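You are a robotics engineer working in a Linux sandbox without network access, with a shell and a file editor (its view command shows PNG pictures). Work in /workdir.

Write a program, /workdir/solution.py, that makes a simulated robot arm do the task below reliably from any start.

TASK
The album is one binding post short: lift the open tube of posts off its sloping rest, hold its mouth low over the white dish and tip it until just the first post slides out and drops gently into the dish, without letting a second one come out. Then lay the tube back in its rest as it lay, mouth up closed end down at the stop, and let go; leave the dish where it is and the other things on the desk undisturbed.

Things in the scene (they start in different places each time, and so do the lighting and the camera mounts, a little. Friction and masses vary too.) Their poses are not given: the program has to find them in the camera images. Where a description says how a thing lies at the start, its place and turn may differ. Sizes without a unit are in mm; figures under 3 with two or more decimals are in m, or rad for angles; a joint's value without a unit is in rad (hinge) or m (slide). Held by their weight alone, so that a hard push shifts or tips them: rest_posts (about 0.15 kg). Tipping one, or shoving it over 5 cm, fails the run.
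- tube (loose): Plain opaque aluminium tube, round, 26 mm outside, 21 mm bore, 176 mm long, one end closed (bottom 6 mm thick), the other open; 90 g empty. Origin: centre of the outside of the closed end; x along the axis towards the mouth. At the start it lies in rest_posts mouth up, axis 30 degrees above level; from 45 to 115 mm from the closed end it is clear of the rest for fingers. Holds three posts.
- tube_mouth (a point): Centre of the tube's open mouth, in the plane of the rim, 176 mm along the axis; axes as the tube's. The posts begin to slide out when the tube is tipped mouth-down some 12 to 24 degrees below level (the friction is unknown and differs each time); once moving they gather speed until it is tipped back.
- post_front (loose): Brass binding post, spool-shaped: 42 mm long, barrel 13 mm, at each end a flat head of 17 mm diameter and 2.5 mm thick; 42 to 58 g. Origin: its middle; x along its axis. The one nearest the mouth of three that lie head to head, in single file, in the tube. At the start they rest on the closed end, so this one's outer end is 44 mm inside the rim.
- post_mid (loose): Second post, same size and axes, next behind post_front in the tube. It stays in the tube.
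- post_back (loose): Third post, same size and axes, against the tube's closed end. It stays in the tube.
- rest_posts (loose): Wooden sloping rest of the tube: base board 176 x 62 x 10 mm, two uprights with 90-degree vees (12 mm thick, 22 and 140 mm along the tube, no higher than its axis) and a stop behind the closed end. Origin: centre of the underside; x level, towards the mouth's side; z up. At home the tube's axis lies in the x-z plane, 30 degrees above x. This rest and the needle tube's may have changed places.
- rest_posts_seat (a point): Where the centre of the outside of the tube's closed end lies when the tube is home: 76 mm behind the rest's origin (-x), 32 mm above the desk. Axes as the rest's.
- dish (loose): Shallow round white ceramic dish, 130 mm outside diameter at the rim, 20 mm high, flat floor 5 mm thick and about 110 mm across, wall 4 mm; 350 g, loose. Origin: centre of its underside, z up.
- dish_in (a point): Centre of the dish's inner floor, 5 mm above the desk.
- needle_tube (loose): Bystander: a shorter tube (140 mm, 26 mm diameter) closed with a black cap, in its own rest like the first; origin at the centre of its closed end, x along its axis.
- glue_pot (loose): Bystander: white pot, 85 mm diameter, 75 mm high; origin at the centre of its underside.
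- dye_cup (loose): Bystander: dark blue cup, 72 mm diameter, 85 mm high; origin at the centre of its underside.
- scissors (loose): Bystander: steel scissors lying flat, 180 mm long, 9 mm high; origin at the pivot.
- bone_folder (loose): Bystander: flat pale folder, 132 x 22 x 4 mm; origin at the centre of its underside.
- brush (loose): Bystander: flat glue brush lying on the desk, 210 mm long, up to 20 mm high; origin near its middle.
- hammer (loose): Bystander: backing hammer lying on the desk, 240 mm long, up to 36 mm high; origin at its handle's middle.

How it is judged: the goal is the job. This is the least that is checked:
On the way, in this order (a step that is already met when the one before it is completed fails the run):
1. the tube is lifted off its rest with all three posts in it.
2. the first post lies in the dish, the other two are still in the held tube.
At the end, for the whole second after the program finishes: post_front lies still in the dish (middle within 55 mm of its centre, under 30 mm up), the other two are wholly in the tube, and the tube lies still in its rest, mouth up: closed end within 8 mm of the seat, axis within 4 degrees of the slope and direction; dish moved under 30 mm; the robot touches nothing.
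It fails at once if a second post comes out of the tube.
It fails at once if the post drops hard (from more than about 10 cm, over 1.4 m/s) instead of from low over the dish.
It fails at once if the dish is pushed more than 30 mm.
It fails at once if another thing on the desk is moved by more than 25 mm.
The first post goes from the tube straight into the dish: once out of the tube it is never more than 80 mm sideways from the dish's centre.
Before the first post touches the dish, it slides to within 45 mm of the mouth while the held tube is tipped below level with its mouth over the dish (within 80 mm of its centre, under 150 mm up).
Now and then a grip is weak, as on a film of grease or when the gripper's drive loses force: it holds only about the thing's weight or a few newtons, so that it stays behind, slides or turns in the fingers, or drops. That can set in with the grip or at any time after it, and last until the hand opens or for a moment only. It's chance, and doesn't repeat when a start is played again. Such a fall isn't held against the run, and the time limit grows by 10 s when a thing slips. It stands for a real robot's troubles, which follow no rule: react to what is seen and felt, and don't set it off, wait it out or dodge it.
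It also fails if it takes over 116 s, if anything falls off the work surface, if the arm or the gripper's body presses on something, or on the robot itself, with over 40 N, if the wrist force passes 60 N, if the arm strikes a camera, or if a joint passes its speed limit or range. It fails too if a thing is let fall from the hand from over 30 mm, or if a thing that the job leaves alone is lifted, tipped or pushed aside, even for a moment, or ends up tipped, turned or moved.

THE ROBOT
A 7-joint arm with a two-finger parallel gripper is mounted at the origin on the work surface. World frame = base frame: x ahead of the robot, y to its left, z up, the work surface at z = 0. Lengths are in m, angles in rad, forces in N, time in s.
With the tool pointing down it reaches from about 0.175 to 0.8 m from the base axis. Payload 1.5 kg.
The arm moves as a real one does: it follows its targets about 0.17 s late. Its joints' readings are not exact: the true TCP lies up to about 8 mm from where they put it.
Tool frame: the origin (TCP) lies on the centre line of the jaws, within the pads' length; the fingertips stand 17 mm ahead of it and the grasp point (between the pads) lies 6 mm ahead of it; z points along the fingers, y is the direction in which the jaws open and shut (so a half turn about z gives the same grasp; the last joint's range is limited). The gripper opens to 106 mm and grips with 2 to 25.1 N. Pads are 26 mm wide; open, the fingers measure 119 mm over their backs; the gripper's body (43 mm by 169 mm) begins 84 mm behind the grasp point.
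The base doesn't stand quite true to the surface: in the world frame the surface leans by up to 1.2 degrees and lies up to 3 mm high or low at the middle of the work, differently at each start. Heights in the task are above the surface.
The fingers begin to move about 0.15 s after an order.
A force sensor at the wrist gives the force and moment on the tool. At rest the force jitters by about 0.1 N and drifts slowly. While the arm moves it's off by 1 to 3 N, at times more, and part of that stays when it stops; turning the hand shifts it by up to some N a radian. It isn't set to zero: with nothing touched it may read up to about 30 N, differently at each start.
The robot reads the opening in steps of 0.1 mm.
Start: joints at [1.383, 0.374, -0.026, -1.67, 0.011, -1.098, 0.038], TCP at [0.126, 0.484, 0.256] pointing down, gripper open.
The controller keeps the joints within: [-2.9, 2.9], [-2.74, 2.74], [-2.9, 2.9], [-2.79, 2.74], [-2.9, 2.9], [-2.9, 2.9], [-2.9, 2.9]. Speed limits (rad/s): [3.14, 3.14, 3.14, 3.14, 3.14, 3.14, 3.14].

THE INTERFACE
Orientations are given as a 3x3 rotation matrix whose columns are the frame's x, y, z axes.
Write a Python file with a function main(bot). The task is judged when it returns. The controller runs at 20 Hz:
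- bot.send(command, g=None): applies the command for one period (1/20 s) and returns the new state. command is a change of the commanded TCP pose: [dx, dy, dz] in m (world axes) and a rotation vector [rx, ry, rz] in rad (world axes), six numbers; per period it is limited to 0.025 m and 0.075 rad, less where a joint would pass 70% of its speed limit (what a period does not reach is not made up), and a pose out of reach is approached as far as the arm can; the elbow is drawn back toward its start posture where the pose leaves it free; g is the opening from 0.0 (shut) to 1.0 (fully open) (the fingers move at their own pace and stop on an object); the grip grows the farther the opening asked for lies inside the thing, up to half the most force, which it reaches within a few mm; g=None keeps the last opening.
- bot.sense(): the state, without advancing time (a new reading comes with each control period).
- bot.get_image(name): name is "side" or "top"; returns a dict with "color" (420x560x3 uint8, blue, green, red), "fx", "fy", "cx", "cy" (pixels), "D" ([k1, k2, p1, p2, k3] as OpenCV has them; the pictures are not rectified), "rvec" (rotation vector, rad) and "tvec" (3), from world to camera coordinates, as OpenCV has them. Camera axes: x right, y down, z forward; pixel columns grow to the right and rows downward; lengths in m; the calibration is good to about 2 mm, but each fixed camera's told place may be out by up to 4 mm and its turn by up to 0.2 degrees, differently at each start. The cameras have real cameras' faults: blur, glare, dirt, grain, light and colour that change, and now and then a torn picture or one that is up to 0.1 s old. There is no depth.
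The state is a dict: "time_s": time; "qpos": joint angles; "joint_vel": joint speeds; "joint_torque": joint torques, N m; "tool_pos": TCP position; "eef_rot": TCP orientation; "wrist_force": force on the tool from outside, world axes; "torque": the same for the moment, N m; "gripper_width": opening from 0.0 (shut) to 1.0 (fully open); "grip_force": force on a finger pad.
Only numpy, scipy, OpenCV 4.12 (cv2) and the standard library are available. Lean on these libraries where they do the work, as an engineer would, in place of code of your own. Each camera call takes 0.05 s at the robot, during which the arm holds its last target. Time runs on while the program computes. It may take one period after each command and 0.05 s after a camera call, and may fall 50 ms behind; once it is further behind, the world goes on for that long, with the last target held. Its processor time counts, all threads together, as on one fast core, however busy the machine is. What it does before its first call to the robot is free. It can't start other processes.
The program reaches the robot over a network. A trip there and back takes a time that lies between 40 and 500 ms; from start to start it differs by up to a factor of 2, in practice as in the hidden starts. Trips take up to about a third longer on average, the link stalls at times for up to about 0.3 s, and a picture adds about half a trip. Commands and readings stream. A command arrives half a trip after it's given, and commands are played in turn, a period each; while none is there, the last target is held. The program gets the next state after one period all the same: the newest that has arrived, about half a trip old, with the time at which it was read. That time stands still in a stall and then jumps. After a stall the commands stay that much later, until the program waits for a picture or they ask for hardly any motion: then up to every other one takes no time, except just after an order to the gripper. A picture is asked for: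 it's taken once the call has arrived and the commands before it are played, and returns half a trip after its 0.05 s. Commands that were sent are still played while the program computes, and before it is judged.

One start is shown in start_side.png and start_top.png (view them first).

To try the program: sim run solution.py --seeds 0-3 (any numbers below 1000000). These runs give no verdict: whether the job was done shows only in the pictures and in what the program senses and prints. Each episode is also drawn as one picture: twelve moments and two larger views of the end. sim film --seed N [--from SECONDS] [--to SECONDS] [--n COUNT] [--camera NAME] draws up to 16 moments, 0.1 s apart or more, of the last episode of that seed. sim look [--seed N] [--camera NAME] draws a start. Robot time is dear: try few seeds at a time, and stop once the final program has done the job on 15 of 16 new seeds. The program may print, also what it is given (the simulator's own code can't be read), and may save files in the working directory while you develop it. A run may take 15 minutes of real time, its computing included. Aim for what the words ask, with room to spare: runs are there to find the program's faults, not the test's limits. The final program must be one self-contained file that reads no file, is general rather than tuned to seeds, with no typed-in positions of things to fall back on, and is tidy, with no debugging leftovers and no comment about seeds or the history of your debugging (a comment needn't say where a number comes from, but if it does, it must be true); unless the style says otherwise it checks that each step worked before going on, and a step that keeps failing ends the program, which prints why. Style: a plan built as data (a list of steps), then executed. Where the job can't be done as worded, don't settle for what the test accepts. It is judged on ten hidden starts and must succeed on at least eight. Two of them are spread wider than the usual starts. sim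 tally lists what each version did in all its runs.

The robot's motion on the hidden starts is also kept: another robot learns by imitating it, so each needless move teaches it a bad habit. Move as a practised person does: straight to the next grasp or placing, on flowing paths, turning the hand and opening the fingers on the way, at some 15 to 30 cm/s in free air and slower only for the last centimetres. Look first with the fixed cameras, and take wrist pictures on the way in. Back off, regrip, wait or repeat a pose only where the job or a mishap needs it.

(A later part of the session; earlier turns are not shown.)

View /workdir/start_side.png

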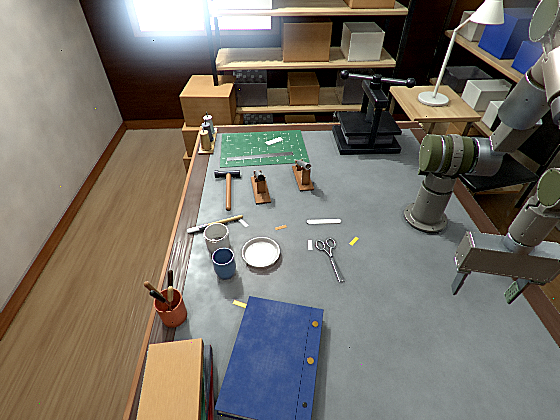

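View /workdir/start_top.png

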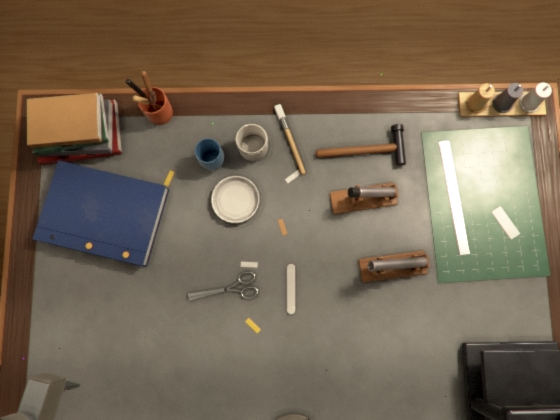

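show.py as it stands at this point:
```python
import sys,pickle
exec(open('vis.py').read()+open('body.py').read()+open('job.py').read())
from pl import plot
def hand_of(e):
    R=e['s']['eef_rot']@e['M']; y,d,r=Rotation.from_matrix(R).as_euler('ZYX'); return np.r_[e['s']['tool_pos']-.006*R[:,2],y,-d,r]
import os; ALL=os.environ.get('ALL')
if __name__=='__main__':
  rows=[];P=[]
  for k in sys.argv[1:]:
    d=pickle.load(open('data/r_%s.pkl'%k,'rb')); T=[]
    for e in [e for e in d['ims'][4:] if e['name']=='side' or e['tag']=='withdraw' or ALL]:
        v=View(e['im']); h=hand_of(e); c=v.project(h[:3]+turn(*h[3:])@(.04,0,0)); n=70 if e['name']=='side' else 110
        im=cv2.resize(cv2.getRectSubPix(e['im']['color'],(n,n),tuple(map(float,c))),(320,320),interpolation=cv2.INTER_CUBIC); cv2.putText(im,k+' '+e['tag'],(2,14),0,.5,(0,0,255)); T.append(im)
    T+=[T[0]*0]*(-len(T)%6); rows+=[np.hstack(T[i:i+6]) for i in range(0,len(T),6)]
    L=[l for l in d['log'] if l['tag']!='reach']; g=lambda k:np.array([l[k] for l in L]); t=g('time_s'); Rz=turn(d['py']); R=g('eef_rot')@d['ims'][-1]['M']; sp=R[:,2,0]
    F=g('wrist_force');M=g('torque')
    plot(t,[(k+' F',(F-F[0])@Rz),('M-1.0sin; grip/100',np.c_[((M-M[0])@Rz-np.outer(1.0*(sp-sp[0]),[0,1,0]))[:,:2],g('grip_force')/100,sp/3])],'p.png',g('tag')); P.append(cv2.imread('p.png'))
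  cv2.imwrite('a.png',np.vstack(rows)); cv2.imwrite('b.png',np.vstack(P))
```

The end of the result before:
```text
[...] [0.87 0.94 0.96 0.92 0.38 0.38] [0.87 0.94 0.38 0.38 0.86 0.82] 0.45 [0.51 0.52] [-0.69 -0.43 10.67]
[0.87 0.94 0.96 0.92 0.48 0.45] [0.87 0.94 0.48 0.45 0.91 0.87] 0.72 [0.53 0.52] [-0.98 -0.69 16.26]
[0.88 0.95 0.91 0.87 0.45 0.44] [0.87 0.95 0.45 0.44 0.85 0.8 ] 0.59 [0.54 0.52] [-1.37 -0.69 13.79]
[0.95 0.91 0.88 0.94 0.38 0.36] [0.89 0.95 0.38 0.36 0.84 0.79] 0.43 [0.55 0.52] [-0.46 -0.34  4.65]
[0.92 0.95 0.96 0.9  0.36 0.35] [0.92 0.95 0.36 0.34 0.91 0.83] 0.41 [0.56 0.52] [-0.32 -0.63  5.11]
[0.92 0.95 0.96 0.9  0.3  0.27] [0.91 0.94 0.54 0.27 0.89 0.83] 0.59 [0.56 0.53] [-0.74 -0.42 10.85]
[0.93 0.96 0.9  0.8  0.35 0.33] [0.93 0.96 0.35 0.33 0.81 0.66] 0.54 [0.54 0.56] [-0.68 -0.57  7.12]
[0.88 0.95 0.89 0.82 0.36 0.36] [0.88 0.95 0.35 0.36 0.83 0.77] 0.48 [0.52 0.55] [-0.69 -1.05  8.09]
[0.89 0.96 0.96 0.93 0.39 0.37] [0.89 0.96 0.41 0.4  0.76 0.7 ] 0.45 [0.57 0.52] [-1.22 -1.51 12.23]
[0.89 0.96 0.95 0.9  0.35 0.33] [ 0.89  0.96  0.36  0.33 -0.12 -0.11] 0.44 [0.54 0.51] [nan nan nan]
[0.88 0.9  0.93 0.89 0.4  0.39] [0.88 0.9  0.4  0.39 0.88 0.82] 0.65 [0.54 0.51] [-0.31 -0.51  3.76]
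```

```bash
cd /workdir; grep -nE "LOG|TAG|DBG|seed" solution.py; sim run solution.py --seeds 100-103 | grep -v printed; sim run solution.py --seeds 104-107 | grep -v printed; cat > ends.py <<'E'
import cv2,glob,sys,os,numpy as np
T=[]
for s in range(int(sys.argv[1]),int(sys.argv[2])+1):
    im=cv2.imread(max(glob.glob('pics/film_*_%d.png'%s),key=os.path.getmtime)); t=np.vstack([cv2.resize(im[790:1020,170:480],(480,356),interpolation=2),cv2.resize(im[840:990,810:1012],(480,356),interpolation=2)]); cv2.putText(t,str(s),(4,20),0,.7,(0,0,255),2); T.append(t)
cv2.imwrite('a.png',np.vstack([np.hstack(T[i:i+4]) for i in range(0,len(T),4)]))
E
python3 ends.py 100 107
```

View /workdir/a.png

```text
seed 100: ran (26.43 s, 0.6 s of it while the program computed)
  peaks (forces smoothed over 0.04 s; joint_speed as a share of its limit): {'wrist_N': 2.8, 'joint_speed': 0.54}
    The post lies in the dish and the tube is back in its rest.
seed 101: ran (25.17 s, 0.53 s of it while the program computed)
  peaks (forces smoothed over 0.04 s; joint_speed as a share of its limit): {'wrist_N': 3.68, 'joint_speed': 0.42}
    The post lies in the dish and the tube is back in its rest.
seed 102: ran (26.52 s, 0.52 s of it while the program computed)
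  peaks (forces smoothed over 0.04 s; joint_speed as a share of its limit): {'wrist_N': 2.98, 'joint_speed': 0.48}
    The post lies in the dish and the tube is back in its rest.
seed 103: ran (24.85 s, 0.46 s of it while the program computed)
  peaks (forces smoothed over 0.04 s; joint_speed as a share of its limit): {'wrist_N': 3.35, 'joint_speed': 0.44}
    The post lies in the dish and the tube is back in its rest.
seed 100 drawn, picture: /workdir/pics/film_54_100.png
seed 101 drawn, picture: /workdir/pics/film_54_101.png
seed 102 drawn, picture: /workdir/pics/film_54_102.png
seed 103 drawn, picture: /workdir/pics/film_54_103.png
4 run
seed 104: ran (25.72 s, 0.72 s of it while the program computed)
  peaks (forces smoothed over 0.04 s; joint_speed as a share of its limit): {'wrist_N': 3.02, 'joint_speed': 0.55}
    The post lies in the dish and the tube is back in its rest.
seed 105: ran (26.82 s, 0.63 s of it while the program computed)
  peaks (forces smoothed over 0.04 s; joint_speed as a share of its limit): {'wrist_N': 3.02, 'joint_speed': 0.46}
    The post lies in the dish and the tube is back in its rest.
seed 106: ran (26.36 s, 0.76 s of it while the program computed)
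  peaks (forces smoothed over 0.04 s; joint_speed as a share of its limit): {'wrist_N': 12.53, 'joint_speed': 0.38}
    The post lies in the dish and the tube is back in its rest.
seed 107: ran (26.75 s, 0.66 s of it while the program computed)
  peaks (forces smoothed over 0.04 s; joint_speed as a share of its limit): {'wrist_N': 3.06, 'joint_speed': 0.5}
    The post lies in the dish and the tube is back in its rest.
seed 104 drawn, picture: /workdir/pics/film_58_104.png
seed 105 drawn, picture: /workdir/pics/film_58_105.png
seed 106 drawn, picture: /workdir/pics/film_58_106.png
seed 107 drawn, picture: /workdir/pics/film_58_107.png
4 run
```

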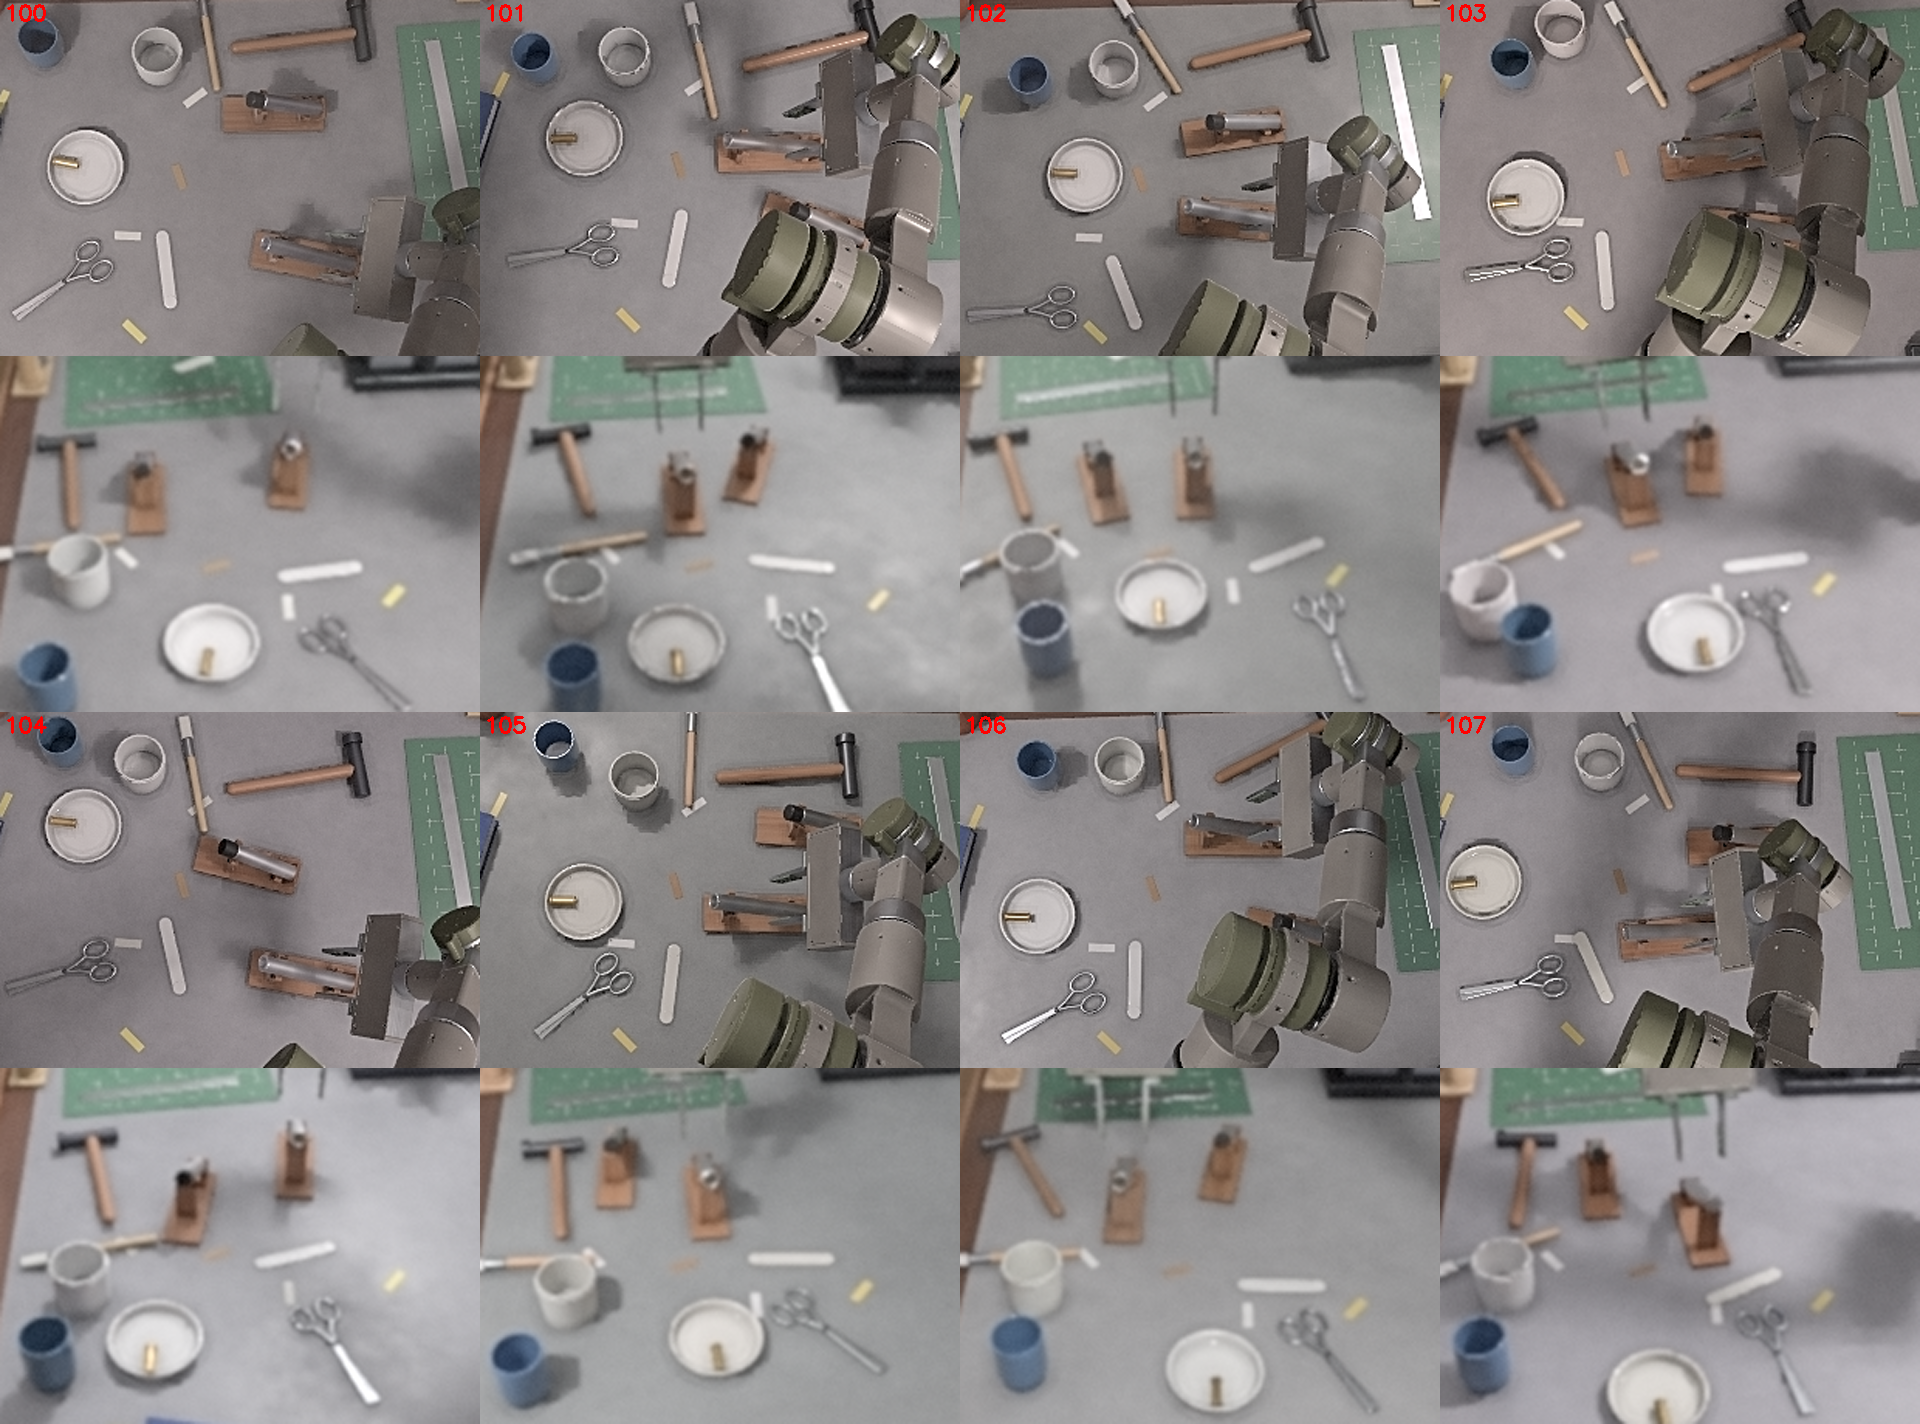

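```bash
cd /workdir; sim tally | tail -3; sim run ex.py --seeds 106 | tee o.txt; ALL=1 python3 show.py $(grep rec o.txt | awk '{print $2}')
```

View /workdir/b.png

```text
version 27, exa.py: 1 runs, on seeds 21; peak wrist force 14 N, highest fall 38 mm, largest shift of a thing to be left alone 2 mm
version 28, exb.py: 1 runs, on seeds 11; peak wrist force 3 N, highest fall 1 mm, largest shift of a thing to be left alone 3 mm
version 29, solution.py as it stands: 8 runs, on seeds 100-107; peak wrist force 12 N, highest fall 3 mm, largest shift of a thing to be left alone 3 mm
seed 106: ran (25.45 s, 1.0 s of it while the program computed)
  peaks (forces smoothed over 0.04 s; joint_speed as a share of its limit): {'wrist_N': 3.34, 'joint_speed': 0.38}
  printed:
    find_things [0.883 0.94  0.949 0.916 0.341 0.338]
    reach rest side [ 1.139 -2.122  3.429] 0.81
    reach rest top [-3.843 -8.096 -0.028] 0.49
    reach [ 0.644 -0.122  0.001] [0.517 0.22  0.001] [88.635 88.635]
    lift grip ['side'] [113.    1.5   0. ] 0.77 0.75
    carry dish side [ 5.906 -3.256  2.928] 0.73
    carry dish top [ 0.891 -8.72  -0.856] 0.45
    carry grip ['side', 'top'] [95.  5.  1.] 0.72 0.72
    carry [0.513 0.222 0.002]
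    tip slid -25.49
    draw_back [(8, 0.4), (48, 10.6)]
    bring_back grip ['side'] [91.  5.  1.] 0.84 0.84
    withdraw rest change [  0.278   1.074 -12.654] 0.92
    withdraw tube [ 0. -2.  0.] 0.95
    The post lies in the dish and the tube is back in its rest.
    rec 12720
seed 106 drawn, picture: /workdir/pics/film_59_106.png
1 run
```

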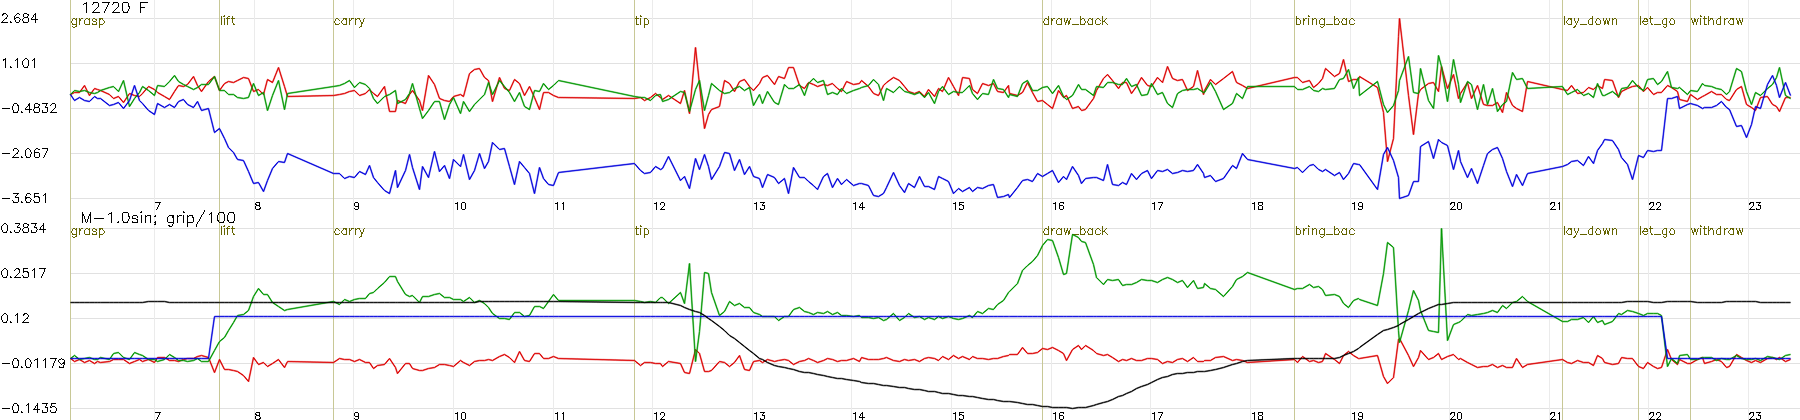

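```bash
cd /workdir; sim run solution.py --seeds 108-111 | grep -vE "printed|drawn"; sim run solution.py --seeds 112-115 | grep -vE "printed|drawn"; python3 ends.py 108 115; sim tally | tail -2
```

View /workdir/a.png

```text
seed 108: ran (27.31 s, 0.73 s of it while the program computed)
  peaks (forces smoothed over 0.04 s; joint_speed as a share of its limit): {'wrist_N': 2.93, 'joint_speed': 0.5}
    The post lies in the dish and the tube is back in its rest.
seed 109: ran (24.05 s, 0.6 s of it while the program computed)
  peaks (forces smoothed over 0.04 s; joint_speed as a share of its limit): {'wrist_N': 2.89, 'joint_speed': 0.42}
    The post lies in the dish and the tube is back in its rest.
seed 110: ran (25.32 s, 0.62 s of it while the program computed)
  peaks (forces smoothed over 0.04 s; joint_speed as a share of its limit): {'wrist_N': 3.01, 'joint_speed': 0.41}
    The post lies in the dish and the tube is back in its rest.
seed 111: ran (26.41 s, 0.53 s of it while the program computed)
  peaks (forces smoothed over 0.04 s; joint_speed as a share of its limit): {'wrist_N': 3.15, 'joint_speed': 0.49}
    The post lies in the dish and the tube is back in its rest.
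4 run
seed 112: ran (28.33 s, 0.63 s of it while the program computed)
  peaks (forces smoothed over 0.04 s; joint_speed as a share of its limit): {'wrist_N': 11.75, 'joint_speed': 0.44}
    The post lies in the dish and the tube is back in its rest.
seed 113: ran (26.52 s, 0.71 s of it while the program computed)
  peaks (forces smoothed over 0.04 s; joint_speed as a share of its limit): {'wrist_N': 2.72, 'joint_speed': 0.4}
    The post lies in the dish and the tube is back in its rest.
seed 114: ran (26.21 s, 0.53 s of it while the program computed)
  peaks (forces smoothed over 0.04 s; joint_speed as a share of its limit): {'wrist_N': 8.24, 'joint_speed': 0.4}
    The post lies in the dish and the tube is back in its rest.
seed 115: ran (26.53 s, 0.62 s of it while the program computed)
  peaks (forces smoothed over 0.04 s; joint_speed as a share of its limit): {'wrist_N': 3.06, 'joint_speed': 0.42}
    The post lies in the dish and the tube is back in its rest.
4 run
version 29, solution.py as it stands: 16 runs, on seeds 100-115; peak wrist force 12 N, highest fall 4 mm, largest shift of a thing to be left alone 4 mm
version 30, ex.py: 1 runs, on seeds 106; peak wrist force 3 N, highest fall 1 mm, largest shift of a thing to be left alone 2 mm
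```

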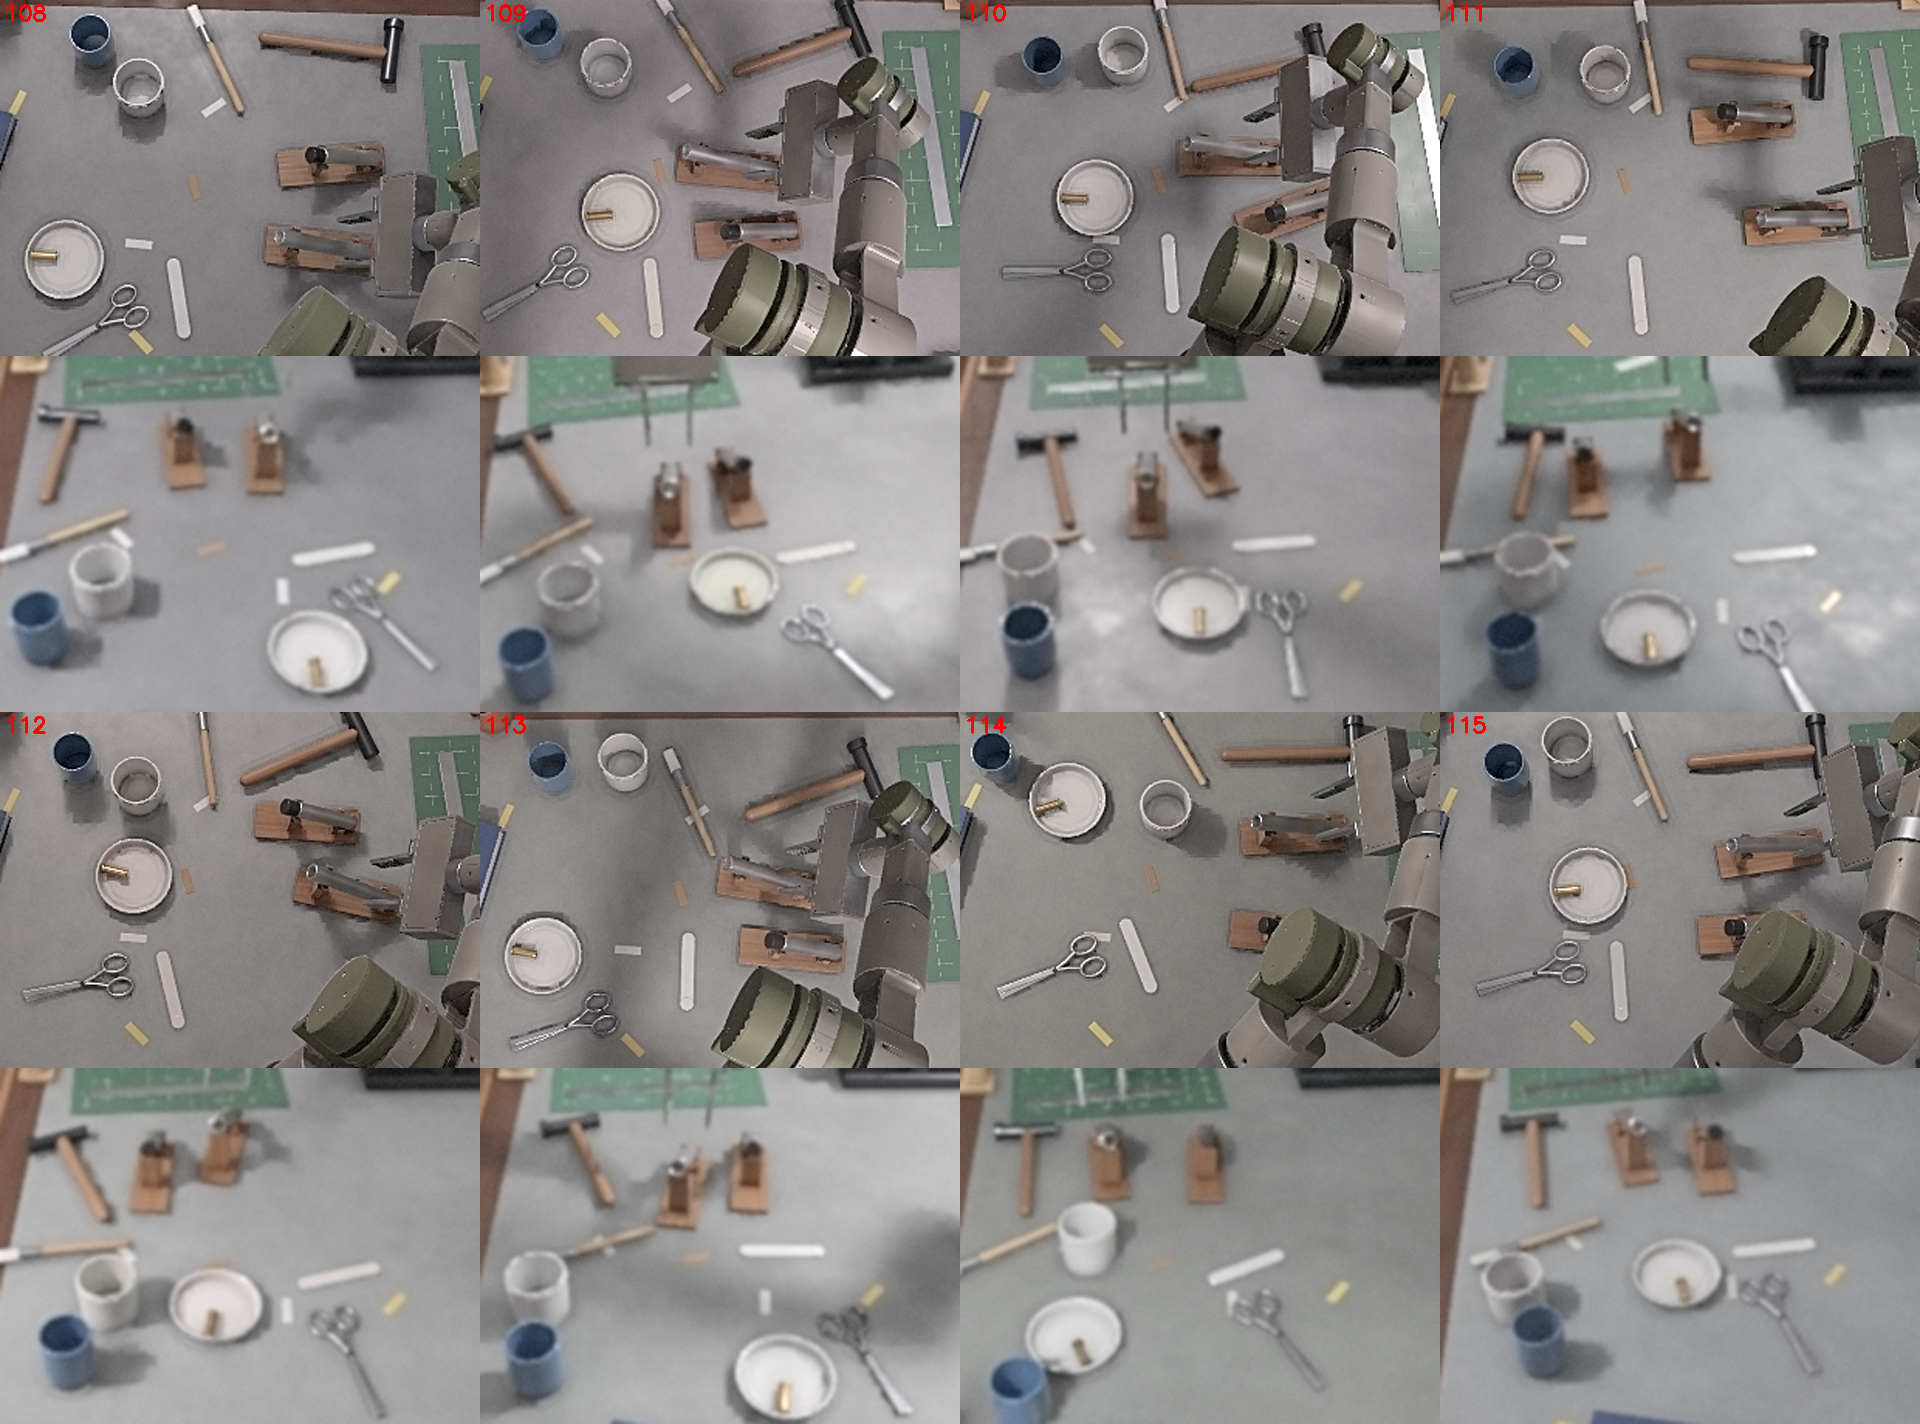

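```bash
cd /workdir && python3 -m py_compile solution.py && wc -l solution.py && grep -nE "LOG\(|TAG\(|open\(|seed|imwrite|np\.save" solution.py; grep -nE "^(import|from) " solution.py; sim tally | tail -45
```

```text
978 solution.py
7:from collections import Counter, namedtuple
9:import cv2
10:import numpy as np
11:from scipy.ndimage import convolve1d
12:from scipy.optimize import least_squares, linprog
13:from scipy.spatial.transform import Rotation
versions 1-18: 40 runs
version 19, exa.py: 1 runs, on seeds 23; peak wrist force 13 N, highest fall 9 mm, largest shift of a thing to be left alone 0 mm
version 20, exa.py: 1 runs, on seeds 24; peak wrist force 3 N, highest fall 108 mm, largest shift of a thing to be left alone 3 mm
version 21, exa.py: 1 runs, on seeds 25; peak wrist force 1 N, highest fall 0 mm, largest shift of a thing to be left alone 0 mm
version 22, exa.py: 1 runs, on seeds 20; peak wrist force 8 N, highest fall 138 mm, largest shift of a thing to be left alone 4 mm
version 23, exa.py: 1 runs, on seeds 21; peak wrist force 14 N, highest fall 35 mm, largest shift of a thing to be left alone 0 mm
version 24, exa.py: 1 runs, on seeds 22; peak wrist force 14 N, highest fall 14 mm, largest shift of a thing to be left alone 4 mm
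version 25, exa.py: 1 runs, on seeds 23; peak wrist force 14 N, highest fall 9 mm, largest shift of a thing to be left alone 4 mm
version 26, exa.py: 1 runs, on seeds 24; peak wrist force 14 N, highest fall 96 mm, largest shift of a thing to be left alone 2 mm
version 27, exa.py: 1 runs, on seeds 21; peak wrist force 14 N, highest fall 38 mm, largest shift of a thing to be left alone 2 mm
version 28, exb.py: 1 runs, on seeds 11; peak wrist force 3 N, highest fall 1 mm, largest shift of a thing to be left alone 3 mm
version 29, solution.py as it stands: 16 runs, on seeds 100-115; peak wrist force 12 N, highest fall 4 mm, largest shift of a thing to be left alone 4 mm
version 30, ex.py: 1 runs, on seeds 106; peak wrist force 3 N, highest fall 1 mm, largest shift of a thing to be left alone 2 mm
```

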